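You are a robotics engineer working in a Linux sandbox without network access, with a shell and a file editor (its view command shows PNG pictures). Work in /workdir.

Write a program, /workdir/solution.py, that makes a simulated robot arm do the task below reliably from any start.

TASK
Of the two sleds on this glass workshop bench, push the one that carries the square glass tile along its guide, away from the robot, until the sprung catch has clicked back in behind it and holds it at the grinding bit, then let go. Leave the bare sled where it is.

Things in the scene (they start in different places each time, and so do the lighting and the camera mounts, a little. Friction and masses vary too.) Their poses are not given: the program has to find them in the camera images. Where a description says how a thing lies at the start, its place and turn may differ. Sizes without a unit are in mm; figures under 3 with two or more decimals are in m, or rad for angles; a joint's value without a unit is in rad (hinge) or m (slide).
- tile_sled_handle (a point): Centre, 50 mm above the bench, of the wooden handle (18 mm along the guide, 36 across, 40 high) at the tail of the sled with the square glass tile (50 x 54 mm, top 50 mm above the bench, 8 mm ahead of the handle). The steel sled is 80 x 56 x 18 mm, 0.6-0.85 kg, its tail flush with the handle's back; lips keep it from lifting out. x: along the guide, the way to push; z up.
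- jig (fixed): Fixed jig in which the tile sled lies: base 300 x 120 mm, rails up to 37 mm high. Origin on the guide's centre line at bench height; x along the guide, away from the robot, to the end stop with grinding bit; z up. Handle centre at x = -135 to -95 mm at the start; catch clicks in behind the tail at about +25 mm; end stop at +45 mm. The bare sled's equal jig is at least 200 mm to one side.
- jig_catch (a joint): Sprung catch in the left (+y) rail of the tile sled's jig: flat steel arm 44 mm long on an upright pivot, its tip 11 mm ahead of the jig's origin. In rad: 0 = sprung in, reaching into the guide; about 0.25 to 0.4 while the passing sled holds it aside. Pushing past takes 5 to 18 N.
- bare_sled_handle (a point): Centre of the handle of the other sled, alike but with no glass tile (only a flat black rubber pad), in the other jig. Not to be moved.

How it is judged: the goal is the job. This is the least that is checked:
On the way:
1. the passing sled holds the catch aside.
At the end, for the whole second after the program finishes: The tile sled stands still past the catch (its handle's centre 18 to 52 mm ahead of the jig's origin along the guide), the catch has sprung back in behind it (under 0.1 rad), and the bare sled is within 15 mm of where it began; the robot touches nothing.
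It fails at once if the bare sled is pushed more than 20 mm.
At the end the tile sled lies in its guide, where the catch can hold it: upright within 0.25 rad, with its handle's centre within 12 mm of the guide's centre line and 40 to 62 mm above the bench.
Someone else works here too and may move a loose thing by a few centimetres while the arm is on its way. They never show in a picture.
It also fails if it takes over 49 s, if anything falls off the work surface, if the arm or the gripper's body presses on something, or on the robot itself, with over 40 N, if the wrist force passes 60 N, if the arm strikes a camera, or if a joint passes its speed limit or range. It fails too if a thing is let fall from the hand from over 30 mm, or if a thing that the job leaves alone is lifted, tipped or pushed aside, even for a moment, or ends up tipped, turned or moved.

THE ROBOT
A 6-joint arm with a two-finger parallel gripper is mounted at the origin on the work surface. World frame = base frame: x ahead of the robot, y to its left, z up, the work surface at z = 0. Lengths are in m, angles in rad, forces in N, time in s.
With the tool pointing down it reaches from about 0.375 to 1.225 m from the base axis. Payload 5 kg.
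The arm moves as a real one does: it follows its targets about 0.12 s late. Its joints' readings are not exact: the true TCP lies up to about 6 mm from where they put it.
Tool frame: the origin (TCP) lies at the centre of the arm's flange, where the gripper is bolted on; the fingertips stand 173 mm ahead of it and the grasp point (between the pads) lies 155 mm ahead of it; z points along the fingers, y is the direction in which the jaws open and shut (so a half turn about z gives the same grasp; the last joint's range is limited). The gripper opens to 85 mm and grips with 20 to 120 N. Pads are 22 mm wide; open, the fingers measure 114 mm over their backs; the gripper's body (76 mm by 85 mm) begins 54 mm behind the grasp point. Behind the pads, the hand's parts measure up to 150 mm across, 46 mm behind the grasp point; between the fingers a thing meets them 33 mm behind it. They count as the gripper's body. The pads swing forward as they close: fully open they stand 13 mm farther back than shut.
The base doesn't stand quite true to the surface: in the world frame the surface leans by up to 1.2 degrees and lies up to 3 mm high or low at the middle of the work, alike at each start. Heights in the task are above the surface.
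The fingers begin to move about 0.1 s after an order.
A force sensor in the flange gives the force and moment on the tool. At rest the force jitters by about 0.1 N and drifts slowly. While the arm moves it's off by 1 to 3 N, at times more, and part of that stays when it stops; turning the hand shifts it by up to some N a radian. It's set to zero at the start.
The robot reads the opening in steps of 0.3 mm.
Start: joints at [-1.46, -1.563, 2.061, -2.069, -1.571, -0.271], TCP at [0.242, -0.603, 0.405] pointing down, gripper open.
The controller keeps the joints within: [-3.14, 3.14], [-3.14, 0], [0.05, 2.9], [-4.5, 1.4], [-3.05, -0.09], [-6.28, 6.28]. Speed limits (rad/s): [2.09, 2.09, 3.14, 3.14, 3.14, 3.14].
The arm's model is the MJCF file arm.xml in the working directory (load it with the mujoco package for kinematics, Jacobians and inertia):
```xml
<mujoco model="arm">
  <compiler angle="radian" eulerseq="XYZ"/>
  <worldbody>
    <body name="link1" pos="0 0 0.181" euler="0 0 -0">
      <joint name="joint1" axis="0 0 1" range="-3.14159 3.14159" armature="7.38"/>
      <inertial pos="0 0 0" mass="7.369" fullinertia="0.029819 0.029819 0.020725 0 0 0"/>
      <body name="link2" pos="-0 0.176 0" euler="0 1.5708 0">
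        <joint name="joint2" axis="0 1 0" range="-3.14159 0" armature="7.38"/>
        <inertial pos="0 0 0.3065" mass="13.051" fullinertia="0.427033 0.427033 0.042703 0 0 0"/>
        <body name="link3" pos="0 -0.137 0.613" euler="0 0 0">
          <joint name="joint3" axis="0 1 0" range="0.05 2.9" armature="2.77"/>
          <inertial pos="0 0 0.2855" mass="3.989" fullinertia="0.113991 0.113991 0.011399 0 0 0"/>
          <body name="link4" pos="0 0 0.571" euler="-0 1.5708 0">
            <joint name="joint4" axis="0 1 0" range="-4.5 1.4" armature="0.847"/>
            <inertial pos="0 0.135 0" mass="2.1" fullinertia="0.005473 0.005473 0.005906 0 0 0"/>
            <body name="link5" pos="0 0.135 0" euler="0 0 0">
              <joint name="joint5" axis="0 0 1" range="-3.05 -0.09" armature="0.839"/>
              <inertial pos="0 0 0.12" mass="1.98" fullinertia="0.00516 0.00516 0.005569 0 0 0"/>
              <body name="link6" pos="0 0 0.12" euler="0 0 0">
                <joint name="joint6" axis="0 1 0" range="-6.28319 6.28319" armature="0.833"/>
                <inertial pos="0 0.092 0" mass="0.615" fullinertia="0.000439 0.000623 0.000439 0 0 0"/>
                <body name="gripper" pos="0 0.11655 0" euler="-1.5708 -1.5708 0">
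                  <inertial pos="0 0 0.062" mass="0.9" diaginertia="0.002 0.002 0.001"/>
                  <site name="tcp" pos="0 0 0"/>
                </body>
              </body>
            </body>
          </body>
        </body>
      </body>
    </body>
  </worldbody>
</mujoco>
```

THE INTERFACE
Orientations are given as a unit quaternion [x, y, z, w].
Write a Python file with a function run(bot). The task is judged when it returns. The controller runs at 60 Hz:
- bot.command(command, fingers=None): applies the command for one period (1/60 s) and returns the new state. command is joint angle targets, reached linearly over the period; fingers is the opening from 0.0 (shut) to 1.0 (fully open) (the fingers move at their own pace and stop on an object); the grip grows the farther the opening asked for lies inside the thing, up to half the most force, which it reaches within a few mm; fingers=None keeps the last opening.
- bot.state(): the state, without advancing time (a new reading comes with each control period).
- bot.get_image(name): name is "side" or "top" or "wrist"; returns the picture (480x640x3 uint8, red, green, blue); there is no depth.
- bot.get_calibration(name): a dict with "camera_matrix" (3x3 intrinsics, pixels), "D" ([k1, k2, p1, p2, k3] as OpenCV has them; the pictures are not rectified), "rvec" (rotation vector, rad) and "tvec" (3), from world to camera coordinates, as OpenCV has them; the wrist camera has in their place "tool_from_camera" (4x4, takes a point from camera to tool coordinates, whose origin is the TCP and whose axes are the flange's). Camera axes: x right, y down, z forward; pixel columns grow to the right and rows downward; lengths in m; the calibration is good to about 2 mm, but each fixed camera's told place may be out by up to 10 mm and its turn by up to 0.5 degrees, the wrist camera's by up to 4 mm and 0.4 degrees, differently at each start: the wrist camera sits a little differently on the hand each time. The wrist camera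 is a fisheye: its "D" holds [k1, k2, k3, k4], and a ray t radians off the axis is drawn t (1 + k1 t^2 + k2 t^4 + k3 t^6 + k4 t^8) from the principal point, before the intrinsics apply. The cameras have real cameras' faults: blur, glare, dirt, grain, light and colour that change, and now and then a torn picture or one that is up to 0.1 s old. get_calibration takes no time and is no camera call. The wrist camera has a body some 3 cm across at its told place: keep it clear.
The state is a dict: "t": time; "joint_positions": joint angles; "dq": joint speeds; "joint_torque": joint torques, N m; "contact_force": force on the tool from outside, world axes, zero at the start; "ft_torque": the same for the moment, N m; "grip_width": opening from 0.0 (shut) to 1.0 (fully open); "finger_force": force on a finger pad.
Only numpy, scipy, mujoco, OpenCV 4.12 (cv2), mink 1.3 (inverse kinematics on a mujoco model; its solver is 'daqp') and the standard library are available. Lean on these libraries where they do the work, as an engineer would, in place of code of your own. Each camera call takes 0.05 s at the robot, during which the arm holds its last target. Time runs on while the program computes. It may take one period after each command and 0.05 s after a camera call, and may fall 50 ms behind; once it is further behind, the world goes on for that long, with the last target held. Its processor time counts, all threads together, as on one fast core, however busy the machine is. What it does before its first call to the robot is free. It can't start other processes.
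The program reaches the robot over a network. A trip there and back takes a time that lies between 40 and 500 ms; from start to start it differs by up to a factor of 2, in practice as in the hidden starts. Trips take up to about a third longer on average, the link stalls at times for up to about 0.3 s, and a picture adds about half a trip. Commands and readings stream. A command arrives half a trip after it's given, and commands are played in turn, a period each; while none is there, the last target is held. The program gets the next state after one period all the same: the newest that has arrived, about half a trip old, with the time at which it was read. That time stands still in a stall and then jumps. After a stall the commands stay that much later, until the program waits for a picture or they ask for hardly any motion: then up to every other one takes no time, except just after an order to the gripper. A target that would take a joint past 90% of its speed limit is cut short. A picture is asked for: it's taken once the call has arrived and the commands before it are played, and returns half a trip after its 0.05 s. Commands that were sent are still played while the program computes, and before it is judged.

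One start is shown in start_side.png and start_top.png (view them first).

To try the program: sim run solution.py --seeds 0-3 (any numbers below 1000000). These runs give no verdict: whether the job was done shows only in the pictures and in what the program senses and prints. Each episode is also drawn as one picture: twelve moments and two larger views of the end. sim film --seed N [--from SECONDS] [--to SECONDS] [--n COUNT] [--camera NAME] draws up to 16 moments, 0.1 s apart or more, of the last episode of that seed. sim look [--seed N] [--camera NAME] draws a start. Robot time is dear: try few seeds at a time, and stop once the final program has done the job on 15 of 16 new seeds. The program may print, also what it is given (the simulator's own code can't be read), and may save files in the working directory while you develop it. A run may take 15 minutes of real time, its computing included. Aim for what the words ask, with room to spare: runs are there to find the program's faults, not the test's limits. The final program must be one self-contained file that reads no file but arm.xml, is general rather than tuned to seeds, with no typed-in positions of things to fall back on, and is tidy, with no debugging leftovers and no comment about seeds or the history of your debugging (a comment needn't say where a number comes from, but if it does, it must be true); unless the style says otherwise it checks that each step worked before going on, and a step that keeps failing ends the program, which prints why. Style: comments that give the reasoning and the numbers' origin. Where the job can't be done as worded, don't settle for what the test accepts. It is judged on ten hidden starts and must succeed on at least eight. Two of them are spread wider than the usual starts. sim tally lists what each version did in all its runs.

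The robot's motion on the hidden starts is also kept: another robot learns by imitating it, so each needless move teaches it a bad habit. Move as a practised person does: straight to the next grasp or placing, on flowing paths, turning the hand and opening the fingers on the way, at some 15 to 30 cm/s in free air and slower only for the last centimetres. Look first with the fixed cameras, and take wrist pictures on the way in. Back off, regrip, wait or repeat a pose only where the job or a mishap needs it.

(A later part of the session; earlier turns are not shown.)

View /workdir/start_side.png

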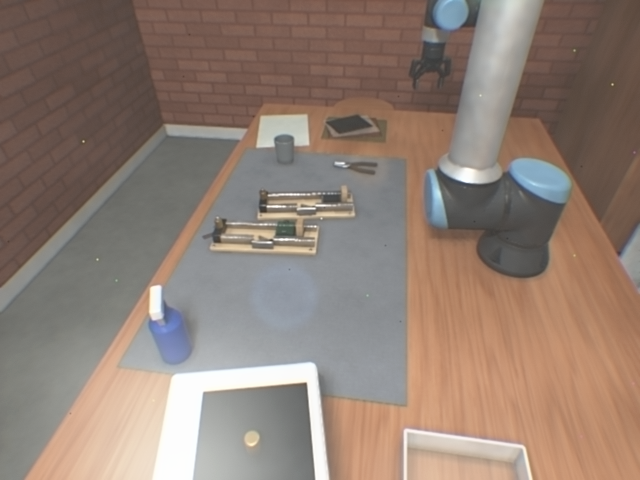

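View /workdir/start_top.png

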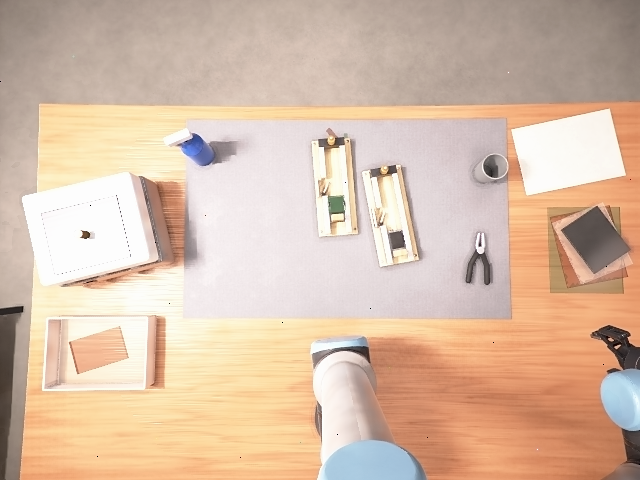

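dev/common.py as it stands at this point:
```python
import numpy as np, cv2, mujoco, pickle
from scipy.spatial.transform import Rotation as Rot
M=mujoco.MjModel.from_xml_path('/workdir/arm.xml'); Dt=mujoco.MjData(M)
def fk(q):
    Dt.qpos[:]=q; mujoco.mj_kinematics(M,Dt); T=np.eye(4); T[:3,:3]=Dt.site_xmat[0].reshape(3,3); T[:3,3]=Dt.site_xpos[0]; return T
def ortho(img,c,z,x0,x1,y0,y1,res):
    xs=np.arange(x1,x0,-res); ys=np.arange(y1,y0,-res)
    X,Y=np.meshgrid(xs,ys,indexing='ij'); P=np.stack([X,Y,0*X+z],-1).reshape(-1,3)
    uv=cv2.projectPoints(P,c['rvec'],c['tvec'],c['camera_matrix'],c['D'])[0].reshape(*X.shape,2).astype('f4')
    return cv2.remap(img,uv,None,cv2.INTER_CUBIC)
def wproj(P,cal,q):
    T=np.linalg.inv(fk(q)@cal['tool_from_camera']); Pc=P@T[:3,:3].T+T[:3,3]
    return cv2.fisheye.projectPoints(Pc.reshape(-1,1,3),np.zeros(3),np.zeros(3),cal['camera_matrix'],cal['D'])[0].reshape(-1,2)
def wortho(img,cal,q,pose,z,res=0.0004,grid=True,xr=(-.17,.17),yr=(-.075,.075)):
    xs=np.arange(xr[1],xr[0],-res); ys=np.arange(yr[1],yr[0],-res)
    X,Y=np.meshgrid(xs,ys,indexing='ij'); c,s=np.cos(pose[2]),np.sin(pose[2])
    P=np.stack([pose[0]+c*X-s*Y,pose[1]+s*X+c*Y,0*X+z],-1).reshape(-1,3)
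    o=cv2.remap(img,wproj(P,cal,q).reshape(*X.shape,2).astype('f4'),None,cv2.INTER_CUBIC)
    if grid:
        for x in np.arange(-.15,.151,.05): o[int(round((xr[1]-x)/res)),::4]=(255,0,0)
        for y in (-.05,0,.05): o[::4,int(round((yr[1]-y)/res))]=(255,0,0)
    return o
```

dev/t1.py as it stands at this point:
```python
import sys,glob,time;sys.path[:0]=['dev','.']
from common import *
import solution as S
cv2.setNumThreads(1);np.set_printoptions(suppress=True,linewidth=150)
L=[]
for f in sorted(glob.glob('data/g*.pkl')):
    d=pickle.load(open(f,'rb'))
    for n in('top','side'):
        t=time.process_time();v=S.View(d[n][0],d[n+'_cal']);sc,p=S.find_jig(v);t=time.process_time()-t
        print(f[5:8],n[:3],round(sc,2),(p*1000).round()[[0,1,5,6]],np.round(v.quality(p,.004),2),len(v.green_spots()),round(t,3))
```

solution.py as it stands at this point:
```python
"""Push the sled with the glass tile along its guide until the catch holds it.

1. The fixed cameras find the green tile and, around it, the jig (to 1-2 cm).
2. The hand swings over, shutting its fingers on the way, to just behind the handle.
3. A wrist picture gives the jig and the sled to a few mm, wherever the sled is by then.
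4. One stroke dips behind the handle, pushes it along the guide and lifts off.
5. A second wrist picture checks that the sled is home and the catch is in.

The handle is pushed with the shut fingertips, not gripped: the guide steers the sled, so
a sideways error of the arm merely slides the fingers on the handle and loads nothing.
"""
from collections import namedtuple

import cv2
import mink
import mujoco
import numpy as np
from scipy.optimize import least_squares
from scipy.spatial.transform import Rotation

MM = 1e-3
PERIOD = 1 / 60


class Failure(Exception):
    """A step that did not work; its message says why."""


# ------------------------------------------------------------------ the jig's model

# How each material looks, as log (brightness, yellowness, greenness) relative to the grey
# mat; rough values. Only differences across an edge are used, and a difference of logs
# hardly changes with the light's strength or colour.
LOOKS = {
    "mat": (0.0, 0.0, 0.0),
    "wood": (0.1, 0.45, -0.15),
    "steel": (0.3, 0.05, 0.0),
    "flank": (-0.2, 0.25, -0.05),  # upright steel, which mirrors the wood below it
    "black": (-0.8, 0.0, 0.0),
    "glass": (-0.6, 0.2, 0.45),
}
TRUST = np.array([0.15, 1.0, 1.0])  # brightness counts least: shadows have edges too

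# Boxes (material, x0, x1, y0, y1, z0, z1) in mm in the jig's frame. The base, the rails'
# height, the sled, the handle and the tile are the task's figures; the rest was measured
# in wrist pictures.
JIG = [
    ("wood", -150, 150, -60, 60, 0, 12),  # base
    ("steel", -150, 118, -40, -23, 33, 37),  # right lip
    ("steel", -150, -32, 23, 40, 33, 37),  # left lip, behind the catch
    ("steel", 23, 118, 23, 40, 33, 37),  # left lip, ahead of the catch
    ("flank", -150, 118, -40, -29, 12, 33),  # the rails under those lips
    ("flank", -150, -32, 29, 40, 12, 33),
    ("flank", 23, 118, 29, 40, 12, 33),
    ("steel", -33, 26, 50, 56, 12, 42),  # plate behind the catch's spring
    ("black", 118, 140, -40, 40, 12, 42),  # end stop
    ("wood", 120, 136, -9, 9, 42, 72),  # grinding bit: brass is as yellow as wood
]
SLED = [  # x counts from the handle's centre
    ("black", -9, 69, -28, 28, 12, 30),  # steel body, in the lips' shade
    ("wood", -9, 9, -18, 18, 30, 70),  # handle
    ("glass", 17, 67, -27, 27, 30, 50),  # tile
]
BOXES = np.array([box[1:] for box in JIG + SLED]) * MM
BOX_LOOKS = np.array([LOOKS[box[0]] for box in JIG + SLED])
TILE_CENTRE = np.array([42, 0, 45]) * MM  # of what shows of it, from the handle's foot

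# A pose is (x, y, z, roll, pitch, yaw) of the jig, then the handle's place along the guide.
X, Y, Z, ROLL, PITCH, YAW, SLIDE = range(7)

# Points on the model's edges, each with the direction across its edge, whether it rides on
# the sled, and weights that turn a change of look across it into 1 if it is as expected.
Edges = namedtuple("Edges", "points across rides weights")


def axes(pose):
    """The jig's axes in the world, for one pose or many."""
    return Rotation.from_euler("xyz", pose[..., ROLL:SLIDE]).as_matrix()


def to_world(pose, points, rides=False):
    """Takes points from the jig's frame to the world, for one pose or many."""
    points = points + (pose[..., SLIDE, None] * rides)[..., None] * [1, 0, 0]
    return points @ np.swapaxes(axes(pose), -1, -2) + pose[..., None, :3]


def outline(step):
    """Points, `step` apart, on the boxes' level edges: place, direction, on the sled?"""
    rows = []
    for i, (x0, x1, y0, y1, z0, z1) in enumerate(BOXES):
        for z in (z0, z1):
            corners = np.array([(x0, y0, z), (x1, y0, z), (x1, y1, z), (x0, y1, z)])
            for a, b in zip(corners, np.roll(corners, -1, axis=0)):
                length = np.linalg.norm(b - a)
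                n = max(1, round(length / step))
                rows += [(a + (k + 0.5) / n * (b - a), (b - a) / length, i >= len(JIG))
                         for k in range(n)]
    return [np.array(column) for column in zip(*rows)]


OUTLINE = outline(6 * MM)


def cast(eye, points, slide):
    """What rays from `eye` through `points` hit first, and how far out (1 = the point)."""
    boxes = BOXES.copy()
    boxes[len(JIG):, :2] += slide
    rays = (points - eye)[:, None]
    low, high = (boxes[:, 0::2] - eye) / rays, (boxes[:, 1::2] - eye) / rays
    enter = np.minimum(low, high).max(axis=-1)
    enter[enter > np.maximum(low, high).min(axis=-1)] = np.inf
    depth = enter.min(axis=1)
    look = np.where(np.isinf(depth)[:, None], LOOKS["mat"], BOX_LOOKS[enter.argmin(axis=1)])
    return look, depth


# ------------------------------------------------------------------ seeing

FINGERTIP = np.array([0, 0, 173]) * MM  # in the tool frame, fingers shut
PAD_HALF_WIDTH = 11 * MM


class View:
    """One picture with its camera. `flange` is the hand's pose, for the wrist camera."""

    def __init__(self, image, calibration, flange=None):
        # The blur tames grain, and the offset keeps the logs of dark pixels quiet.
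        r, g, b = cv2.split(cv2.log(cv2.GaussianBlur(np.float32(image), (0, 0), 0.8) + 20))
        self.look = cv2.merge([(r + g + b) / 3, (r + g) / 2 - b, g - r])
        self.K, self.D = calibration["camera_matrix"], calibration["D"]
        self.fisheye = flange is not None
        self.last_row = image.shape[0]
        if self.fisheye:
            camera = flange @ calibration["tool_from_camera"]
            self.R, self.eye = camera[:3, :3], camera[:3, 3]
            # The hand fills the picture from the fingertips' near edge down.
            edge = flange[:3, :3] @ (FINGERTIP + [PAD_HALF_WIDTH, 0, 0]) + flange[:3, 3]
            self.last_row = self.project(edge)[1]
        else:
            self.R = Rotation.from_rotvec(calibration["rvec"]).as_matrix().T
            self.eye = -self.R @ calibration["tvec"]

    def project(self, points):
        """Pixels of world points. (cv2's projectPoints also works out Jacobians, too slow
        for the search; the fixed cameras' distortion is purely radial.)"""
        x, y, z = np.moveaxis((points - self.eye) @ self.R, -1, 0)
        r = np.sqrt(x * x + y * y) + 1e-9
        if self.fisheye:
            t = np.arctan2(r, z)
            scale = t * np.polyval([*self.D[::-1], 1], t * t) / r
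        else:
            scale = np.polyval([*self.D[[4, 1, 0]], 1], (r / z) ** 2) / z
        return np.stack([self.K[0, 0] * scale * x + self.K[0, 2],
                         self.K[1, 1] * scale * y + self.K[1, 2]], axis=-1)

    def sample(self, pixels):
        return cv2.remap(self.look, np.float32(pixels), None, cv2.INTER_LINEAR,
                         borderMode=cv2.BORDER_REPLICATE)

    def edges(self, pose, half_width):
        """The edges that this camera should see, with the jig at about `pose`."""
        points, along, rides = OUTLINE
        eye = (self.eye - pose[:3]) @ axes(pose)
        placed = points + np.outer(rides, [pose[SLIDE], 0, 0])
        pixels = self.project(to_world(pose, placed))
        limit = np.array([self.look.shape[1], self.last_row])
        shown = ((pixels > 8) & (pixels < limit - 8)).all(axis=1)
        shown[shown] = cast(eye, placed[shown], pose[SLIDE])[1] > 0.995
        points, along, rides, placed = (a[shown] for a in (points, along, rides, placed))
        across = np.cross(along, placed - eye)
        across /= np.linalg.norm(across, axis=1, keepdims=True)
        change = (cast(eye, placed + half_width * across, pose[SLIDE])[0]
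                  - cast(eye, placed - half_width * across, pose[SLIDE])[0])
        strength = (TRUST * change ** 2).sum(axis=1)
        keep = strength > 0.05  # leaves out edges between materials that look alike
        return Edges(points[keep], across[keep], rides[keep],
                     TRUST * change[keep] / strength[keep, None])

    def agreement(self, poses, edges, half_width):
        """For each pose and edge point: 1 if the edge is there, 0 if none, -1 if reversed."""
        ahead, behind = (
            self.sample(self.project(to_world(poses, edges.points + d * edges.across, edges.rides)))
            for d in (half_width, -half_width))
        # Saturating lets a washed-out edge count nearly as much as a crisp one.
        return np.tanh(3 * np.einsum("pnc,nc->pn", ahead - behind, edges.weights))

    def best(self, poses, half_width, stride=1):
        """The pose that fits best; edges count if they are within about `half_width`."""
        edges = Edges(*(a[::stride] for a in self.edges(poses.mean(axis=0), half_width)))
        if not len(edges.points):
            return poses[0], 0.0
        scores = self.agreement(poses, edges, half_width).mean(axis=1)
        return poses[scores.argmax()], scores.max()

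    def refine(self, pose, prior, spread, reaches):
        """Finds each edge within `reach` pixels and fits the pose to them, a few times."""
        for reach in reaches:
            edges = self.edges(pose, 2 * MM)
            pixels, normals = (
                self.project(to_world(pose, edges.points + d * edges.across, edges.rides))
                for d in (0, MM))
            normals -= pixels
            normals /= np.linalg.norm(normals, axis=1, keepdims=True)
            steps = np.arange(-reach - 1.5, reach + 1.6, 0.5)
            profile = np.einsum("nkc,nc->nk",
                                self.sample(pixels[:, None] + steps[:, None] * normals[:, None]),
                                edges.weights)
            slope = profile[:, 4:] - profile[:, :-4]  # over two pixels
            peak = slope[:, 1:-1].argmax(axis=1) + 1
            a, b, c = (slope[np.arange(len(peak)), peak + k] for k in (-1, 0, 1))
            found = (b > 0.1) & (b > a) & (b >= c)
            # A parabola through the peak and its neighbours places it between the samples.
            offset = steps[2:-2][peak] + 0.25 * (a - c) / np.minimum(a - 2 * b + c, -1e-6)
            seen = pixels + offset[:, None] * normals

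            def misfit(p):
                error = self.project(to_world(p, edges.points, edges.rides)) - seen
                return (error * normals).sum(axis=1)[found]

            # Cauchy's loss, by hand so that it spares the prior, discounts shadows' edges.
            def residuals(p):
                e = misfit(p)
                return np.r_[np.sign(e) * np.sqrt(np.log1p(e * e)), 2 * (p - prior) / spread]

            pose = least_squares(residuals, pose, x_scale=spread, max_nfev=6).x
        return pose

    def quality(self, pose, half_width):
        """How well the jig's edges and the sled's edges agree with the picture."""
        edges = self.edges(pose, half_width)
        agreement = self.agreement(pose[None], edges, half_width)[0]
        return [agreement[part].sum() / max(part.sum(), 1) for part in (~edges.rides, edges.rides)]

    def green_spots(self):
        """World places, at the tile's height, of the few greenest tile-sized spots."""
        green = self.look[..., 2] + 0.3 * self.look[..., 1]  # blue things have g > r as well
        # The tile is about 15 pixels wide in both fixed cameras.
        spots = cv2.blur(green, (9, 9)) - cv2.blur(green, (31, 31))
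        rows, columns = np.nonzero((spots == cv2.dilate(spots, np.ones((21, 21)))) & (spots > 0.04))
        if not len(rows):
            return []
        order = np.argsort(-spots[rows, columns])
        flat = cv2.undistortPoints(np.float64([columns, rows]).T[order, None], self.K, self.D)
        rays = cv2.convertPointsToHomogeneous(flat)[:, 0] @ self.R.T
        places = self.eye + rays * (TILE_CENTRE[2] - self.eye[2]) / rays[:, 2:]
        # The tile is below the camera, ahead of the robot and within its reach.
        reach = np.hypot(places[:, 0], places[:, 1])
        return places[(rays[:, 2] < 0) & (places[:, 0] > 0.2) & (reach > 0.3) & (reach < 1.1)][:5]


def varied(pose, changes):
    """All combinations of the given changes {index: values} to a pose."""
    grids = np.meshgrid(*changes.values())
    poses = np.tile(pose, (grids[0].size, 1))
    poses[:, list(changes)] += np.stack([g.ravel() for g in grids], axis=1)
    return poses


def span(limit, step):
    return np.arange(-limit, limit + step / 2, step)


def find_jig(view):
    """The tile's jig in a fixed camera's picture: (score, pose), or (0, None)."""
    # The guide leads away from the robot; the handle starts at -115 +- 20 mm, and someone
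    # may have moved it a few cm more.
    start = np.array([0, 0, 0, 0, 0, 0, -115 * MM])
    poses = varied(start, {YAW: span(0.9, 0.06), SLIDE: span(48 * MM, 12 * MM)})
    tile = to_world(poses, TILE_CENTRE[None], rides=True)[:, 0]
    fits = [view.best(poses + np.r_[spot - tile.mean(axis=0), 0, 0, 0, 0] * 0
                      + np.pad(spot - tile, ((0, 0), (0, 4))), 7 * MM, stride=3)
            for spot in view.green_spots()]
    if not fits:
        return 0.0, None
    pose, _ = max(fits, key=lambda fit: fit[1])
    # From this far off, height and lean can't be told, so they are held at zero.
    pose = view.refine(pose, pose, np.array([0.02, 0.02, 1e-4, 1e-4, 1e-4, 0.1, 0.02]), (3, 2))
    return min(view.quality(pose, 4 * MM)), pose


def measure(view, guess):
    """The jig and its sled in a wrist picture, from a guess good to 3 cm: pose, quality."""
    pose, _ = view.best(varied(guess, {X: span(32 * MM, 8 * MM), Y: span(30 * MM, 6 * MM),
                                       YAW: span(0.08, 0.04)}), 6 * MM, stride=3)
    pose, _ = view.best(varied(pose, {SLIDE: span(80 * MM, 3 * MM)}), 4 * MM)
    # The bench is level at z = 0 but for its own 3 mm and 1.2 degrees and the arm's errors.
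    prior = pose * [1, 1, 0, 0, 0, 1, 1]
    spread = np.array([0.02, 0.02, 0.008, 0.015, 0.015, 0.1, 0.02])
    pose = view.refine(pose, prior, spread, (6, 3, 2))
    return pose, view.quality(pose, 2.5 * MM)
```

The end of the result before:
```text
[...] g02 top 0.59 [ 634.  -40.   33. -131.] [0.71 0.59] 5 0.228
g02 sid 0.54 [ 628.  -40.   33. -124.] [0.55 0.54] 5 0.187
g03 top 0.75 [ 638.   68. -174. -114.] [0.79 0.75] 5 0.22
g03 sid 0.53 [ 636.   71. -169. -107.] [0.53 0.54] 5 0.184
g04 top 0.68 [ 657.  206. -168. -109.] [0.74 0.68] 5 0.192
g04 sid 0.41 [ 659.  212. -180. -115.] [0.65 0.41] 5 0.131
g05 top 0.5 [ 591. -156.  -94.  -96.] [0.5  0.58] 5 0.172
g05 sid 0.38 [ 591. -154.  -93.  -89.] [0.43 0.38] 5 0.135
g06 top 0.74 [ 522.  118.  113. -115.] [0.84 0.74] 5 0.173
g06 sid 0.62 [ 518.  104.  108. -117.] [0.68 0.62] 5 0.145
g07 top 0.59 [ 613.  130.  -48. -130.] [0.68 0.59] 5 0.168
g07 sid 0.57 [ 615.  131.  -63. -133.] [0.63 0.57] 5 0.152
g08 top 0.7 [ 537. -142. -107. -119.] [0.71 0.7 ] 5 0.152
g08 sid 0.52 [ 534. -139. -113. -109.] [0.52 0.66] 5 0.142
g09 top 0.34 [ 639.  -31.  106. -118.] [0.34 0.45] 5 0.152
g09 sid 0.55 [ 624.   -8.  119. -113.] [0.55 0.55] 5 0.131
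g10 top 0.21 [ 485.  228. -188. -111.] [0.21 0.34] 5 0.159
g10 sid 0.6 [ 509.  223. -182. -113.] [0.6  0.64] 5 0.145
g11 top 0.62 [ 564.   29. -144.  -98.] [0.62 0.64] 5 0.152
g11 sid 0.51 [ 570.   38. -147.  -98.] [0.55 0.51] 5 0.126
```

```bash
cd /workdir; python3 - <<'E'
s=open('solution.py').read()
a=s.index("        green = self.look[..., 2] + 0.3"); b=s.index("        if not len(rows):")
s=s[:a]+'''        _, yellow, green = cv2.split(self.look)
        green = cv2.blur(np.minimum(green, yellow + green / 2), (7, 7))  # over red and blue
        # The tile is about 15 pixels wide in both fixed cameras; the top-hat drops what is
        # much wider, and with it any colour cast.
        window = np.ones((27, 27), np.uint8)
        spots = cv2.blur(cv2.morphologyEx(green, cv2.MORPH_TOPHAT, window), (7, 7))
        rows, columns = np.nonzero((spots == cv2.dilate(spots, window)) & (spots > 0.03))
'''+s[b:]
s=s.replace('''poses + np.r_[spot - tile.mean(axis=0), 0, 0, 0, 0] * 0
                      + np.pad(''','poses + np.pad(').replace("[:5]","[:4]")
open('solution.py','w').write(s)
E
export OMP_NUM_THREADS=1 OPENBLAS_NUM_THREADS=1; python3 dev/t1.py; python3 -m cProfile -s tottime dev/t1.py | grep -A16 tottime; python3 -c "
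import mink;help(mink.solve_ik);help(mink.FrameTask.__init__)" | head -70
```

```text
g00 top 0.06 [ 652. -601.  348.  -90.] [0.18 0.06] 4 0.191
g00 sid 0.49 [ 677.  134. -186.  -97.] [0.6  0.49] 4 0.172
g01 top 0.46 [ 633.  -61.  180. -133.] [0.46 0.59] 4 0.179
g01 sid 0.54 [ 636.  -74.  154. -134.] [0.54 0.61] 4 0.162
g02 top 0.59 [ 634.  -40.   33. -131.] [0.71 0.59] 4 0.192
g02 sid 0.54 [ 628.  -40.   34. -124.] [0.54 0.55] 4 0.162
g03 top 0.75 [ 638.   68. -174. -114.] [0.79 0.75] 4 0.193
g03 sid 0.51 [ 641.   70. -173. -112.] [0.51 0.55] 4 0.15
g04 top 0.68 [ 657.  206. -168. -109.] [0.74 0.68] 4 0.198
g04 sid 0.5 [ 659.  212. -181. -112.] [0.65 0.5 ] 4 0.17
g05 top 0.5 [ 591. -156.  -94.  -96.] [0.5  0.58] 4 0.197
g05 sid 0.39 [ 597. -154.  -91.  -95.] [0.45 0.39] 4 0.169
g06 top 0.74 [ 522.  118.  113. -115.] [0.84 0.74] 4 0.193
g06 sid 0.62 [ 518.  104.  108. -116.] [0.68 0.62] 4 0.162
g07 top 0.59 [ 613.  130.  -48. -130.] [0.68 0.59] 4 0.186
g07 sid 0.58 [ 616.  131.  -61. -132.] [0.63 0.58] 4 0.166
g08 top 0.7 [ 537. -142. -107. -119.] [0.71 0.7 ] 4 0.183
g08 sid 0.51 [ 532. -138. -111. -107.] [0.51 0.66] 4 0.162
g09 top 0.35 [ 639.  -31.  106. -118.] [0.35 0.45] 4 0.187
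g09 sid 0.55 [ 624.   -8.  119. -113.] [0.55 0.55] 4 0.162
g10 top 0.21 [ 485.  228. -188. -111.] [0.21 0.34] 4 0.178
g10 sid 0.6 [ 509.  223. -182. -111.] [0.6  0.64] 4 0.157
g11 top 0.62 [ 564.   29. -144.  -98.] [0.62 0.64] 4 0.181
g11 sid 0.51 [ 570.   38. -147.  -98.] [0.55 0.51] 4 0.161
   ncalls  tottime  percall  cumtime  percall filename:lineno(function)
     7560    0.773    0.000    0.773    0.000 {method 'reduce' of 'numpy.ufunc' objects}
     2889    0.659    0.000    1.012    0.000 solution.py:81(to_world)
     2865    0.613    0.000    0.926    0.000 solution.py:143(project)
      576    0.473    0.001    1.189    0.002 solution.py:104(cast)
     3081    0.320    0.000    0.355    0.000 solution.py:76(axes)
      336    0.191    0.001    0.191    0.001 {remap}
      144    0.135    0.001    1.637    0.011 solution.py:179(agreement)
      192    0.112    0.001    0.112    0.001 {built-in method numpy._core._multiarray_umath.c_einsum}
     2865    0.108    0.000    0.151    0.000 _polynomial_impl.py:711(polyval)
       48    0.098    0.002    0.098    0.002 {morphologyEx}
    99/61    0.097    0.001    0.529    0.009 {built-in method _imp.exec_dynamic}
      566    0.088    0.000    0.088    0.000 {built-in method marshal.loads}
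    99/96    0.084    0.001    0.089    0.001 {built-in method _imp.create_dynamic}
       72    0.081    0.001    0.081    0.001 {split}
      192    0.073    0.000    1.431    0.007 solution.py:160(edges)
     2889    0.065    0.000    0.069    0.000 shape_base.py:380(stack)
Help on function solve_ik in module mink.solve_ik:

solve_ik(
    configuration: mink.configuration.Configuration,
    tasks: Sequence[mink.tasks.task.BaseTask],
    dt: float,
    solver: str,
    damping: float = 1e-12,
    safety_break: bool = False,
    limits: Optional[Sequence[mink.limits.limit.Limit]] = None,
    constraints: Optional[Sequence[mink.tasks.task.Task]] = None,
    **kwargs
) -> numpy.ndarray
    Solve the differential inverse kinematics problem.

    Computes a velocity tangent to the current robot configuration. The computed
    velocity satisfies at (weighted) best the set of provided kinematic tasks.

    Args:
        configuration: Robot configuration.
        tasks: List of kinematic tasks.
        dt: Integration timestep in [s].
        solver: Backend quadratic programming (QP) solver.
        damping: Levenberg-Marquardt damping applied to all tasks. Higher values
            improve numerical stability but slow down task convergence. This
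            value applies to all dofs, including floating-base coordinates.
        safety_break: If True, stop execution and raise an exception if
            the current configuration is outside limits. If False, print a
            warning and continue execution.
        limits: List of limits to enforce. Set to empty list to disable. If None,
            defaults to a configuration limit.
        constraints: List of tasks to enforce as equality constraints. These tasks
            will be satisfied exactly rather than in a least-squares sense.
        kwargs: Keyword arguments to forward to the backend QP solver.

    Raises:
        NotWithinConfigurationLimits: If the current configuration is outside
            the joint limits and `safety_break` is True.
        NoSolutionFound: If the QP solver fails to find a solution.

    Returns:
        Velocity :math:`v` in tangent space.

Help on function __init__ in module mink.tasks.frame_task:

__init__(
    self,
    frame_name: 'str | int',
    frame_type: 'str',
    position_cost: 'npt.ArrayLike',
    orientation_cost: 'npt.ArrayLike',
    gain: 'float' = 1.0,
    lm_damping: 'float' = 0.0
)
    Constructor.

    Args:
        cost: Cost vector with the same dimension as the error of the task.
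        gain: Task gain alpha in [0, 1] for additional low-pass filtering. Defaults
            to 1.0 (no filtering) for dead-beat control.
        lm_damping: Unitless scale of the Levenberg-Marquardt (only when the error
        is large) regularization term, which helps when targets are infeasible.
        Increase this value if the task is too jerky under unfeasible targets, but
        beware that a larger damping slows down the task.
```

```bash
cd /workdir; sed -i 's/\[:4\]$/[:12]/' solution.py; cat > dev/t2.py <<'E'
import sys,glob,time;sys.path[:0]=['dev','.']
from common import *
from solution import *
cv2.setNumThreads(1);np.set_printoptions(suppress=True,linewidth=150)
def green(v,p):
    G=np.array([(x,y,50) for x in range(27,60,5) for y in range(-15,16,5)])*MM
    Rr=np.array([(x,y,37) for x in range(-140,-40,10) for y in (-32,32)])*MM
    o=[]
    for P,r in((G,True),(Rr,False)):
        f=np.median(v.sample(v.project(to_world(p,P,r))[None])[0],0);o.append(f)
    d=o[0]-o[1];return round(float(min(d[2],d[1]+d[2]/2)),2)
for f in sorted(glob.glob('data/g*.pkl')):
    d=pickle.load(open(f,'rb'))
    for n in('top','side'):
        v=View(d[n][0],d[n+'_cal'])
        start = np.array([0, 0, 0, 0, 0, 0, -115 * MM])
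        poses = varied(start, {YAW: span(0.9, 0.06), SLIDE: span(48 * MM, 12 * MM)})
        tile = to_world(poses, TILE_CENTRE[None], rides=True)[:, 0]
        print(f[5:8],n[:3],end=' ')
        for i,spot in enumerate(v.green_spots()):
            p,sc=v.best(poses + np.pad(spot - tile, ((0, 0), (0, 4))), 7 * MM, stride=3)
            if sc>.2:
                p=v.refine(p, p, np.array([0.02, 0.02, 1e-4, 1e-4, 1e-4, 0.1, 0.02]), (3, 2))
                print(f'[#{i} {sc:.2f}',spot[:2].round(2),np.round(v.quality(p,.004),2),green(v,p),end='] ')
        print(i+1)
E
python3 dev/t2.py
```

```text
g00 top [#3 0.22 [ 0.61 -0.62] [0.18 0.06] -0.02] [#10 0.23 [0.85 0.1 ] [0.22 0.19] -0.05] 12
g00 sid [#0 0.70 [0.62 0.15] [0.6  0.49] 0.17] [#6 0.24 [ 0.39 -0.67] [0.19 0.16] 0.05] [#11 0.43 [ 0.54 -0.07] [0.51 0.25] -0.06] 12
g01 top [#3 0.55 [ 0.54 -0.08] [0.46 0.59] 0.23] 12
g01 sid [#1 0.64 [ 0.55 -0.09] [0.54 0.61] 0.15] [#4 0.24 [ 0.39 -0.69] [0.18 0.13] 0.04] [#5 0.24 [0.29 0.59] [0.04 0.06] -0.02] [#10 0.22 [0.3  0.63] [0.06 0.06] -0.01] 12
g02 top [#0 0.75 [ 0.54 -0.04] [0.71 0.59] 0.19] 12
g02 sid [#0 0.69 [ 0.55 -0.04] [0.54 0.55] 0.17] [#6 0.21 [ 0.47 -0.74] [0.2  0.07] -0.23] [#8 0.21 [0.52 0.15] [0.3  0.34] -0.13] 12
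g03 top [#0 0.85 [0.57 0.08] [0.79 0.75] 0.3] 12
g03 sid [#0 0.71 [0.57 0.08] [0.51 0.55] 0.23] [#6 0.26 [ 0.39 -0.66] [0.15 0.12] 0.07] [#7 0.24 [0.8  0.06] [0.17 0.1 ] -0.07] [#8 0.24 [ 0.6  -0.61] [0.2  0.03] 0.03] 12
g04 top [#0 0.84 [0.58 0.22] [0.74 0.68] 0.21] 12
g04 sid [#3 0.76 [0.59 0.22] [0.65 0.5 ] 0.13] [#7 0.23 [0.28 0.59] [0.13 0.09] -0.12] 12
g05 top [#2 0.57 [ 0.54 -0.15] [0.5  0.58] 0.15] 12
g05 sid [#0 0.54 [ 0.54 -0.15] [0.45 0.39] 0.13] [#4 0.24 [ 0.39 -0.68] [0.13 0.08] 0.04] 12
g06 top [#0 0.91 [0.45 0.11] [0.84 0.74] 0.23] [#10 0.34 [0.33 0.11] [0.41 0.09] -0.0] 12
g06 sid [#1 0.70 [0.45 0.1 ] [0.68 0.62] 0.13] 12
g07 top [#0 0.69 [0.52 0.13] [0.68 0.59] 0.23] [#3 0.25 [0.36 0.93] [0.09 0.15] -0.0] 12
g07 sid [#0 0.72 [0.52 0.14] [0.63 0.58] 0.14] [#6 0.56 [ 0.59 -0.08] [0.44 0.27] -0.07] [#8 0.21 [0.3  0.66] [ 0.03 -0.02] -0.03] [#10 0.23 [0.3  0.63] [0.03 0.09] -0.05] 12
g08 top [#0 0.80 [ 0.46 -0.13] [0.71 0.7 ] 0.25] 12
g08 sid [#0 0.62 [ 0.47 -0.12] [0.51 0.66] 0.14] [#4 0.20 [ 0.4  -0.69] [0.16 0.1 ] 0.02] [#8 0.63 [0.48 0.08] [0.66 0.25] -0.0] 12
g09 top [#1 0.35 [ 0.56 -0.04] [0.35 0.45] 0.19] 12
g09 sid [#1 0.59 [ 0.56 -0.01] [0.55 0.55] 0.09] [#5 0.22 [ 0.39 -0.64] [0.15 0.11] 0.02] [#10 0.22 [0.3  0.65] [0.08 0.03] -0.12] [#11 0.21 [0.53 0.12] [0.2  0.12] -0.07] 12
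g10 top [#0 0.29 [0.42 0.24] [0.21 0.34] 0.12] 11
g10 sid [#2 0.69 [0.45 0.23] [0.6  0.64] 0.13] [#7 0.43 [ 0.49 -0.14] [0.38 0.2 ] -0.08] 12
g11 top [#0 0.68 [0.51 0.04] [0.62 0.64] 0.23] 12
g11 sid [#0 0.67 [0.51 0.05] [0.55 0.51] 0.07] [#6 0.22 [0.29 0.6 ] [0.09 0.06] -0.15] [#8 0.22 [0.3  0.64] [ 0.06 -0.01] -0.02] [#11 0.21 [ 0.54 -0.15] [0.15 0.08] -0.1] 12
```

```bash
cd /workdir; python3 - <<'E'
s=open('solution.py').read()
a=s.index("def find_jig(view):")
s=s[:a]
s=s.replace('''    def green_spots(self):
        """World places, at the tile's height, of the few greenest tile-sized spots."""''','''    def patch(self, pose, points, rides=False):
        """The median look of some points of the model."""
        return np.median(self.sample(self.project(to_world(pose[None], points, rides)))[0], axis=0)

    def tile_green(self, pose):
        """How much greener the tile's top is than the steel lips, which carry the same cast."""
        _, yellow, green = self.patch(pose, TILE_TOP, rides=True) - self.patch(pose, LIP_TOPS)
        return min(green, yellow + green / 2)

    def green_spots(self):
        """World places, at the tile's height, of tile-sized green spots, greenest first."""''')
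s=s.replace('''
# A pose is (x''','''TILE_TOP = np.array([(x, y, 50) for x in range(27, 58, 5) for y in range(-15, 16, 5)]) * MM
LIP_TOPS = np.array([(x, y, 37) for x in (-70, -60, -50, -40, 30, 40, 50, 60)
                     for y in (-32, 32)]) * MM

# A pose is (x''')
s+='''def find_jig(view):
    """The tile's jig in a fixed camera's picture, as (score, pose), or None."""
    # The guide leads away from the robot; the handle starts at -115 +- 20 mm, and someone
    # may have moved it a few cm more.
    poses = varied(np.zeros(7), {YAW: span(0.9, 0.06), SLIDE: (span(48, 12) - 115) * MM})
    tile = to_world(poses, TILE_CENTRE[None], rides=True)[:, 0]
    # From this far off, height and lean can't be told, so they are held at zero.
    spread = np.array([0.02, 0.02, 1e-4, 1e-4, 1e-4, 0.1, 0.02])
    for spot in view.green_spots():
        pose, score = view.best(poses + np.pad(spot - tile, ((0, 0), (0, 4))), 7 * MM, stride=3)
        if score < 0.25:
            continue
        pose = view.refine(pose, pose, spread, (3, 2))
        score = min(view.quality(pose, 4 * MM))
        # Measured: clutter scores up to 0.2 and a jig 0.2 (in glare) to 0.8; the black
        # pad's green is 0 at most and the tile's 0.07 or more.
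        if score > 0.2 and view.tile_green(pose) > 0.04:
            return score, pose
    return None


def locate(bot):
    """A first pose of the tile's jig, from both fixed cameras, since glare can blind one."""
    for _ in range(TRIES):
        fits = [find_jig(View(bot.get_image(name), bot.get_calibration(name)))
                for name in ("top", "side")]
        fits = sorted((fit for fit in fits if fit), key=lambda fit: -fit[0])
        if fits:
            # Two cameras' errors partly cancel, provided that they saw the same jig.
            scores, poses = zip(*(fit for fit in fits
                                  if np.linalg.norm((fit[1] - fits[0][1])[:2]) < 0.05))
            return np.average(poses, axis=0, weights=scores)
    raise Failure("neither fixed camera shows a jig with a glass tile")


def measure(view, guess):
    """The jig and its sled in a wrist picture, from a guess good to 3 cm."""
    pose, _ = view.best(varied(guess, {X: span(32, 8) * MM, Y: span(30, 6) * MM,
                                       YAW: span(0.08, 0.04)}), 6 * MM, stride=3)
    pose, _ = view.best(varied(pose, {SLIDE: span(80, 3) * MM}), 4 * MM)
    # The bench is level at z = 0 but for its own 3 mm and 1.2 degrees and the arm's errors.
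    prior = pose * [1, 1, 0, 0, 0, 1, 1]
    spread = np.array([0.02, 0.02, 0.008, 0.01, 0.01, 0.1, 0.02])
    return view.refine(pose, prior, spread, (6, 3, 2))


def look(arm, guess):
    """Measures the jig with the wrist camera; a torn or unclear picture is taken again."""
    for _ in range(TRIES):
        view = arm.picture()
        pose = measure(view, guess)
        if min(view.quality(pose, 2.5 * MM)) > 0.3:
            return view, pose
    raise Failure("the wrist camera does not show the jig and its sled clearly")


# ------------------------------------------------------------------ moving

class Arm:
    """Moves the fingertips, pointing down and shut, through places (x, y, z, yaw)."""

    def __init__(self, bot):
        self.bot = bot
        model = mujoco.MjModel.from_xml_path("arm.xml")
        self.target = mink.Configuration(model)
        self.reading = mink.Configuration(model)
        self.task = mink.FrameTask("tcp", "site", position_cost=1.0, orientation_cost=0.3)
        self.limits = [mink.ConfigurationLimit(model)]
        self.target.update(bot.state()["joint_positions"])
        self.place = self.sensed_place()  # from here on, the place last commanded

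    def flange(self):
        self.reading.update(self.bot.state()["joint_positions"])
        return self.reading.get_transform_frame_to_world("tcp", "site").as_matrix()

    def sensed_place(self):
        flange = self.flange()
        return np.r_[flange[:3, :3] @ FINGERTIP + flange[:3, 3],
                     np.arctan2(flange[1, 0], flange[0, 0])]

    def step(self, place):
        """Commands one period. With the tool's x along the guide, the camera looks at the
        sled and the fingers are loaded edgeways, where their linkage is stiff."""
        turn = mink.SO3.from_rpy_radians(np.pi, 0, place[3])
        self.task.set_target(mink.SE3.from_rotation_and_translation(
            turn, place[:3] - turn.apply(FINGERTIP)))
        for _ in range(2):
            velocity = mink.solve_ik(self.target, [self.task], PERIOD, "daqp", limits=self.limits)
            self.target.integrate_inplace(velocity, PERIOD)
        if np.linalg.norm(self.task.compute_error(self.target)) > 0.005:
            raise Failure(f"the arm cannot reach {place[:3].round(3)}")
        self.place = place
        return self.bot.command(self.target.q, fingers=0.0)

    def follow(self, legs, blend, blocked=lambda state: False):
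        """Runs through `legs` of (place, speed) without stopping; False if it was `blocked`.

        Averaging the path over `blend` seconds rounds its corners and ramps its speed.
        """
        places = np.array([self.place] + [place for place, _ in legs])
        lengths = np.linalg.norm(np.diff(places[:, :3], axis=0), axis=1)
        times = np.r_[0, np.cumsum(np.maximum(lengths / [speed for _, speed in legs], PERIOD))]
        window = np.hanning(round(blend / PERIOD))
        ticks = np.arange(-blend, times[-1] + blend + PERIOD, PERIOD)
        path = np.column_stack([np.convolve(np.interp(ticks, times, column), window, "valid")
                                for column in places.T]) / window.sum()
        return not any(blocked(self.step(place)) for place in path)

    def picture(self):
        """A wrist view, once the hand is still: it lags 0.12 s and a picture may be 0.1 s
        old, but the blended end of a move hardly moves, so 0.15 s is enough."""
        for _ in range(round(0.15 / PERIOD)):
            self.step(self.place)
        image = self.bot.get_image("wrist")
        return View(image, self.bot.get_calibration("wrist"), self.flange())


# ------------------------------------------------------------------ the job

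TRIES = 3

# Along the guide, in mm, for the handle's centre.
CLICK, END_STOP = 25, 45
# Over the network the arm can't react to a rigid stop in time, so the push is aimed between
# the click and the stop, which leaves some 10 mm each way for the wrist camera's error.
GOAL = 36

# For the fingertips, in mm.
TOUCH = 20  # behind the handle's centre when pushing: half the handle (9) and half a pad (11)
STAND_OFF = 50  # behind the handle's centre for a picture: the whole jig is then in view
LOOK_HEIGHT = 105  # 35 over the handle, ample for the fixed cameras' error and the bench's lean
PUSH_HEIGHT = 47  # 10 over the rails, and low on the handle (30 to 70), so the sled rocks least

FREE, NEAR, PUSH, GENTLE = 0.28, 0.15, 0.09, 0.04  # speeds, m/s


def over_guide(pose, along, height):
    """The place of the fingertips on the guide's centre line; `along` and `height` in mm."""
    return np.r_[to_world(pose, np.array([[along, 0, height]]) * MM)[0], pose[YAW]]


def approach(arm, pose):
    """Swings round the base to the picture place; a straight line could pass too close in."""
    ends = np.array([arm.place, over_guide(pose, pose[SLIDE] / MM - STAND_OFF, LOOK_HEIGHT)])
    polar = np.column_stack([np.hypot(ends[:, 0], ends[:, 1]),
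                             np.arctan2(ends[:, 1], ends[:, 0]), ends[:, 2:]])
    arm.follow([(np.array([r * np.cos(angle), r * np.sin(angle), z, yaw]), FREE)
                for r, angle, z, yaw in np.linspace(*polar, 16)[1:]], blend=0.7)


def push(arm, pose):
    """One stroke: down behind the handle, along the guide to the goal, back and up."""
    touch, end = pose[SLIDE] / MM - TOUCH, GOAL - TOUCH
    legs = [
        (touch - 22, 85, NEAR),  # in line while still over the handle's top
        (touch - 16, PUSH_HEIGHT + 4, 0.10),
        (touch - 7, PUSH_HEIGHT, PUSH),
        (touch + 5, PUSH_HEIGHT, GENTLE),  # meets the handle softly, so the sled isn't flung
        (end - 12, PUSH_HEIGHT, PUSH),
        (end + 1, PUSH_HEIGHT, GENTLE),
        (end - 6, PUSH_HEIGHT, GENTLE),  # lets go before lifting, not to drag the sled up
        (end - 14, PUSH_HEIGHT + 10, PUSH),
        (GOAL - STAND_OFF, LOOK_HEIGHT, NEAR),
    ]
    arm.follow([(over_guide(pose, along, height), speed) for along, height, speed in legs],
               blend=0.3)


def run(bot):
    try:
        pose = locate(bot)
        arm = Arm(bot)
        approach(arm, pose)
        view, pose = look(arm, pose)
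        push(arm, pose)
        pose[SLIDE] = GOAL * MM
        view, pose = look(arm, pose)
    except Failure as failure:
        print(f"Stopped: {failure}.")
'''
open('solution.py','w').write(s)
E
cat > dev/rec.py <<'E'


# ---- development recorder
import pickle as _pk, hashlib as _hl, time as _tm
_run=run
class _Rec:
    def __init__(s,b): s.b=b; s.log=[]; s.im=[]
    def state(s): return s.b.state()
    def get_calibration(s,n): return s.b.get_calibration(n)
    def command(s,q,fingers=None):
        r=s.b.command(q,fingers); s.log.append((np.array(q),r)); return r
    def get_image(s,n):
        i=s.b.get_image(n); s.im.append((n,i,s.b.get_calibration(n),s.b.state(),len(s.log))); return i
_m,_f=measure,find_jig
_P=[]
def _fmt(p): return ' '.join(f'{a*1000:.1f}' for a in p)
def measure(view,guess,*a):
    p=_m(view,guess,*a); _P.append(p.copy()); print('wrist',_fmt(p),np.round(view.quality(p,.0025),2),round(view.tile_green(p),2)); return p
def find_jig(view):
    r=_f(view); print('fixed',r and (round(float(r[0]),2),_fmt(r[1][[0,1,5,6]]))); return r
def run(bot):
    r=_Rec(bot)
    try: _run(r)
    finally:
        k=_hl.md5(r.im[0][2]['tvec'].tobytes()).hexdigest()[:5]
        print('rec',k,[(a[0],round(a[3]['t'],2)) for a in r.im]); _pk.dump(dict(log=r.log,im=r.im,P=_P),open(f'data/r_{k}.pkl','wb'))
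E
cat solution.py dev/rec.py > dev/try.py; sim run dev/try.py --seeds 8
```

```text
seed 8: ran (10.44 s, 0.22 s of it while the program computed)
  peaks (forces smoothed over 0.04 s; joint_speed as a share of its limit): {'wrist_N': 4.79, 'joint_speed': 0.22}
  printed:
    fixed (0.74, '521.5 117.6 113.3 -115.4')
    fixed (0.62, '518.1 104.2 107.8 -116.5')
    wrist 522.5 120.5 7.1 -14.1 -3.9 112.5 -113.1 [0.87 0.78] 0.12
    wrist 524.6 121.0 7.0 -6.8 0.7 106.7 31.3 [0.8  0.68] 0.12
    rec 4469a [('top', 0.24), ('side', 0.59), ('wrist', 4.79), ('wrist', 9.01)]
seed 8 drawn, picture: /workdir/pics/film_14_8.png
1 run
```

View /workdir/pics/film_14_8.png

```bash
cd /workdir; cat > dev/show.py <<'E'
import sys;sys.path[:0]=['dev','.']
from common import *
import solution as S
np.set_printoptions(suppress=True,linewidth=150)
d=pickle.load(open(f'data/r_{sys.argv[1]}.pkl','rb'));W=[a for a in d['im'] if a[0]=='wrist'];L=[]
for (n,im,c,st,k),p in zip(W,d['P']):
    v=S.View(im,c,fk(st['joint_positions']));E=v.edges(p,.002)
    o=cv2.resize(im[:,:,::-1],None,fx=3,fy=3,interpolation=cv2.INTER_CUBIC)
    for u in v.project(S.to_world(p,E.points,E.rides)): cv2.circle(o,tuple(int(a) for a in u*3+1.5),1,(0,0,255),-1)
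    L.append(o[:1020,680:1320])
cv2.imwrite('dev/a.png',np.hstack(L))
p=d['P'][0];R=S.axes(p);f0=W[0][3]['contact_force']
def tip(q): T=fk(q);return (T[:3,:3]@S.FINGERTIP+T[:3,3]-p[:3])@R*1000
if len(sys.argv)>2:
  for q,s in d['log'][W[0][4]::int(sys.argv[2])]: print(f"{s['t']:.2f}",tip(q).round(1),tip(s['joint_positions']).round(1),((s['contact_force']-f0)@R).round(1))
E
python3 dev/show.py 4469a 4
```

View /workdir/dev/a.png

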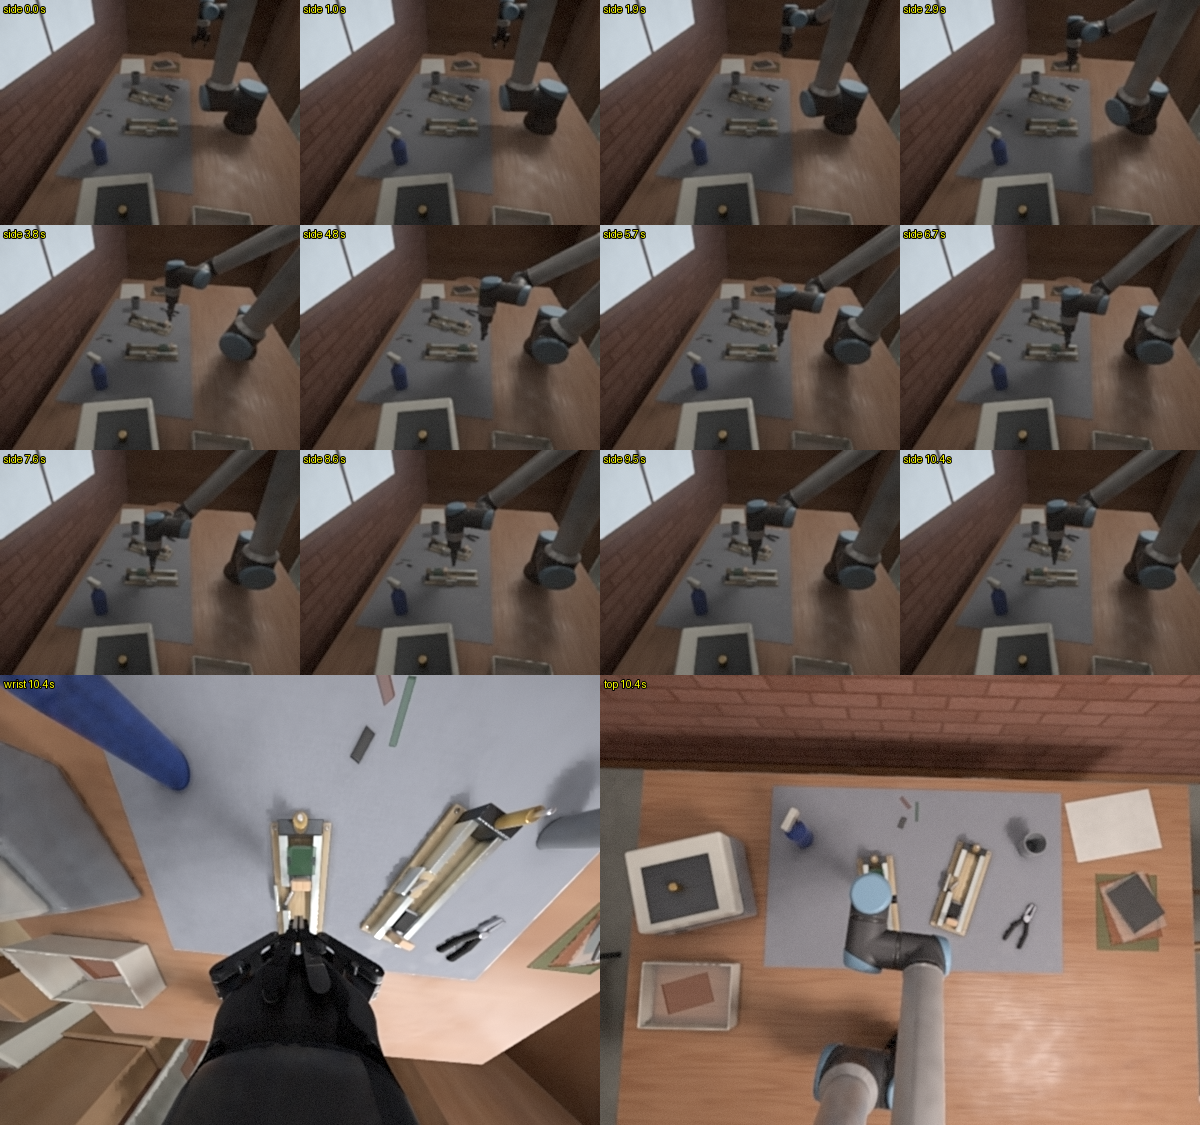

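```text
4.88 [-169.    -9.8   98.4] [-169.    -9.8   98.4] [-0.1  0.1  0. ]
4.94 [-169.    -9.8   98.4] [-169.    -9.8   98.4] [ 0.2  0.  -0.1]
5.01 [-168.    -9.1   97.4] [-169.    -9.8   98.4] [ 0.2  0.2 -0.1]
5.07 [-164.4   -6.6   94. ] [-169.    -9.8   98.4] [ 0.2  0.1 -0. ]
5.12 [-159.1   -3.    88.3] [-169.    -9.8   98.4] [-0.   0.2 -0. ]
5.21 [-155.3   -0.6   81.9] [-168.9   -9.7   98.3] [-0.3 -0.2  0.1]
5.27 [-153.4   -0.    75.4] [-168.1   -9.2   97.6] [-0.8 -0.2  0.6]
5.34 [-152.2   -0.    68.9] [-164.9   -7.1   94.7] [-1.2 -0.3  0.6]
5.41 [-151.1   -0.    62.3] [-160.9   -4.4   90.4] [-0.1 -0.1  0.5]
5.47 [-149.6   -0.    56. ] [-157.2   -2.2   85. ] [ 0.4  0.3 -0. ]
5.53 [-146.7    0.    51.1] [-154.9   -1.    79.6] [-0.1  0.1 -0.4]
5.61 [-142.5    0.    48.3] [-153.    -0.3   72.3] [ 0.  -0.2  0. ]
5.66 [-138.6    0.    47.2] [-152.    -0.1   67.4] [-0.5 -0.2 -0.1]
5.74 [-135.7    0.    47. ] [-150.2   -0.    59.5] [-0.8  0.2 -0.2]
5.80 [-133.    0.   47.] [-148.3    0.    54.7] [-0.2  1.  -0.6]
5.88 [-130.2    0.    47. ] [-144.5    0.    50.4] [-0.7  0.4 -0.6]
5.94 [-126.4    0.    47. ] [-140.8    0.    48.3] [-0.1  0.2 -0. ]
6.01 [-121.2    0.    47. ] [-137.5    0.    47.4] [-0.1  0.   0. ]
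6.07 [-115.2    0.    47. ] [-135.     0.    47.1] [-0.8 -0.2 -0.4]
6.14 [-109.2    0.    47. ] [-131.7    0.    47. ] [-6.7 -0.6  2.5]
6.21 [-103.2    0.    47. ] [-128.3    0.    46.9] [-3.7  0.1  2.4]
6.27 [-97.2   0.   47. ] [-124.4    0.    46.9] [-3.5  0.5  1.3]
6.34 [-91.2   0.   47. ] [-118.4    0.    46.9] [-2.   1.   0.3]
6.41 [-85.2   0.   47. ] [-112.6    0.    46.9] [-2.1 -0.1 -0.1]
6.47 [-79.2   0.   47. ] [-106.6    0.    46.9] [-2.  -0.1 -0.2]
6.54 [-73.2   0.   47. ] [-100.7    0.    46.9] [-2.3 -0.1 -0.9]
6.61 [-67.2   0.   47. ] [-94.7   0.   46.9] [-1.9  0.2 -0.6]
6.67 [-61.2   0.   47. ] [-89.5   0.   46.9] [-4.1 -0.2  1.2]
6.73 [-55.2   0.   47. ] [-83.5   0.   46.8] [-4.5 -0.6  1.8]
6.81 [-49.2   0.   47. ] [-76.8   0.   46.8] [-4.7 -0.4  0.9]
6.86 [-43.2   0.   47. ] [-72.3   0.   46.9] [-4.1 -0.6  0.9]
6.94 [-37.2   0.   47. ] [-64.8   0.   46.8] [-3.6  0.1  0.7]
6.99 [-31.2   0.   47. ] [-60.3   0.   46.8] [-2.6  0.2  0.2]
7.08 [-25.2   0.   47. ] [-52.7   0.   46.9] [-2.5  0.1 -0.8]
7.14 [-19.2   0.   47. ] [-46.7   0.   46.9] [-2.8 -0.2 -0.2]
7.21 [-13.2   0.   47. ] [-40.7   0.   46.8] [-3.2 -0.5 -0.7]
7.28 [-7.2  0.  47. ] [-34.7  -0.   46.8] [-2.4 -1.  -1.4]
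7.34 [-1.4  0.  47. ] [-28.7  -0.   46.9] [-2.5 -1.2 -1.3]
7.41 [ 3.5  0.  47. ] [-22.7  -0.   46.9] [-3.4 -1.6 -1.1]
7.47 [ 6.9  0.  47. ] [-16.7  -0.   46.9] [-2.6 -1.  -0.2]
7.54 [ 9.7  0.  47. ] [-10.7  -0.1  46.9] [-2.1 -1.9 -0.3]
7.60 [12.3  0.  47. ] [-5.5 -0.1 46.9] [-2.3 -1.7  0. ]
7.67 [14.6  0.  47. ] [ 0.4 -0.1 46.9] [-2.1 -0.7 -0.2]
7.74 [15.2  0.  47. ] [ 4.6 -0.1 47. ] [-2.4 -1.1  1.6]
7.81 [13.6  0.  47. ] [ 7.8 -0.1 47. ] [-2.6 -1.4  2. ]
7.88 [10.8  0.  47.7] [10.7 -0.  47. ] [-2.5  0.4  1.9]
7.94 [ 7.6  0.  50.4] [13.1 -0.  47. ] [-2.1 -0.   1. ]
8.01 [ 4.   0.  55.2] [14.3 -0.  47. ] [-1.5  0.3  0.8]
8.07 [ 0.5  0.  62.3] [13.8 -0.1 47.1] [ 0.5  0.2 -0.5]
8.14 [-2.7  0.  71.2] [11.8 -0.  47.6] [ 0.1  0.2 -0.9]
8.21 [-5.9  0.  80.6] [ 8.9 -0.  49.5] [-0.1 -0.3 -1. ]
8.28 [-9.   0.  90.1] [ 5.6  0.  53.3] [ 0.4  0.7 -1.3]
8.33 [-11.9   0.   98.6] [ 2.6  0.  58.3] [ 0.7  0.2 -0.7]
8.39 [-13.5   0.  103.6] [-0.3  0.  64.9] [ 0.   0.1 -1.2]
8.47 [-14.   0. 105.] [-4.2 -0.  75.8] [ 0.5  0.7 -1.2]
8.53 [-14.   0. 105.] [-6.9 -0.  84. ] [-0.4  0.6 -0.5]
8.61 [-14.   0. 105.] [-10.1  -0.   93.8] [0.2 0.6 1. ]
8.68 [-14.   0. 105.] [-12.   -0.  100.1] [0.2 0.6 0.4]
```

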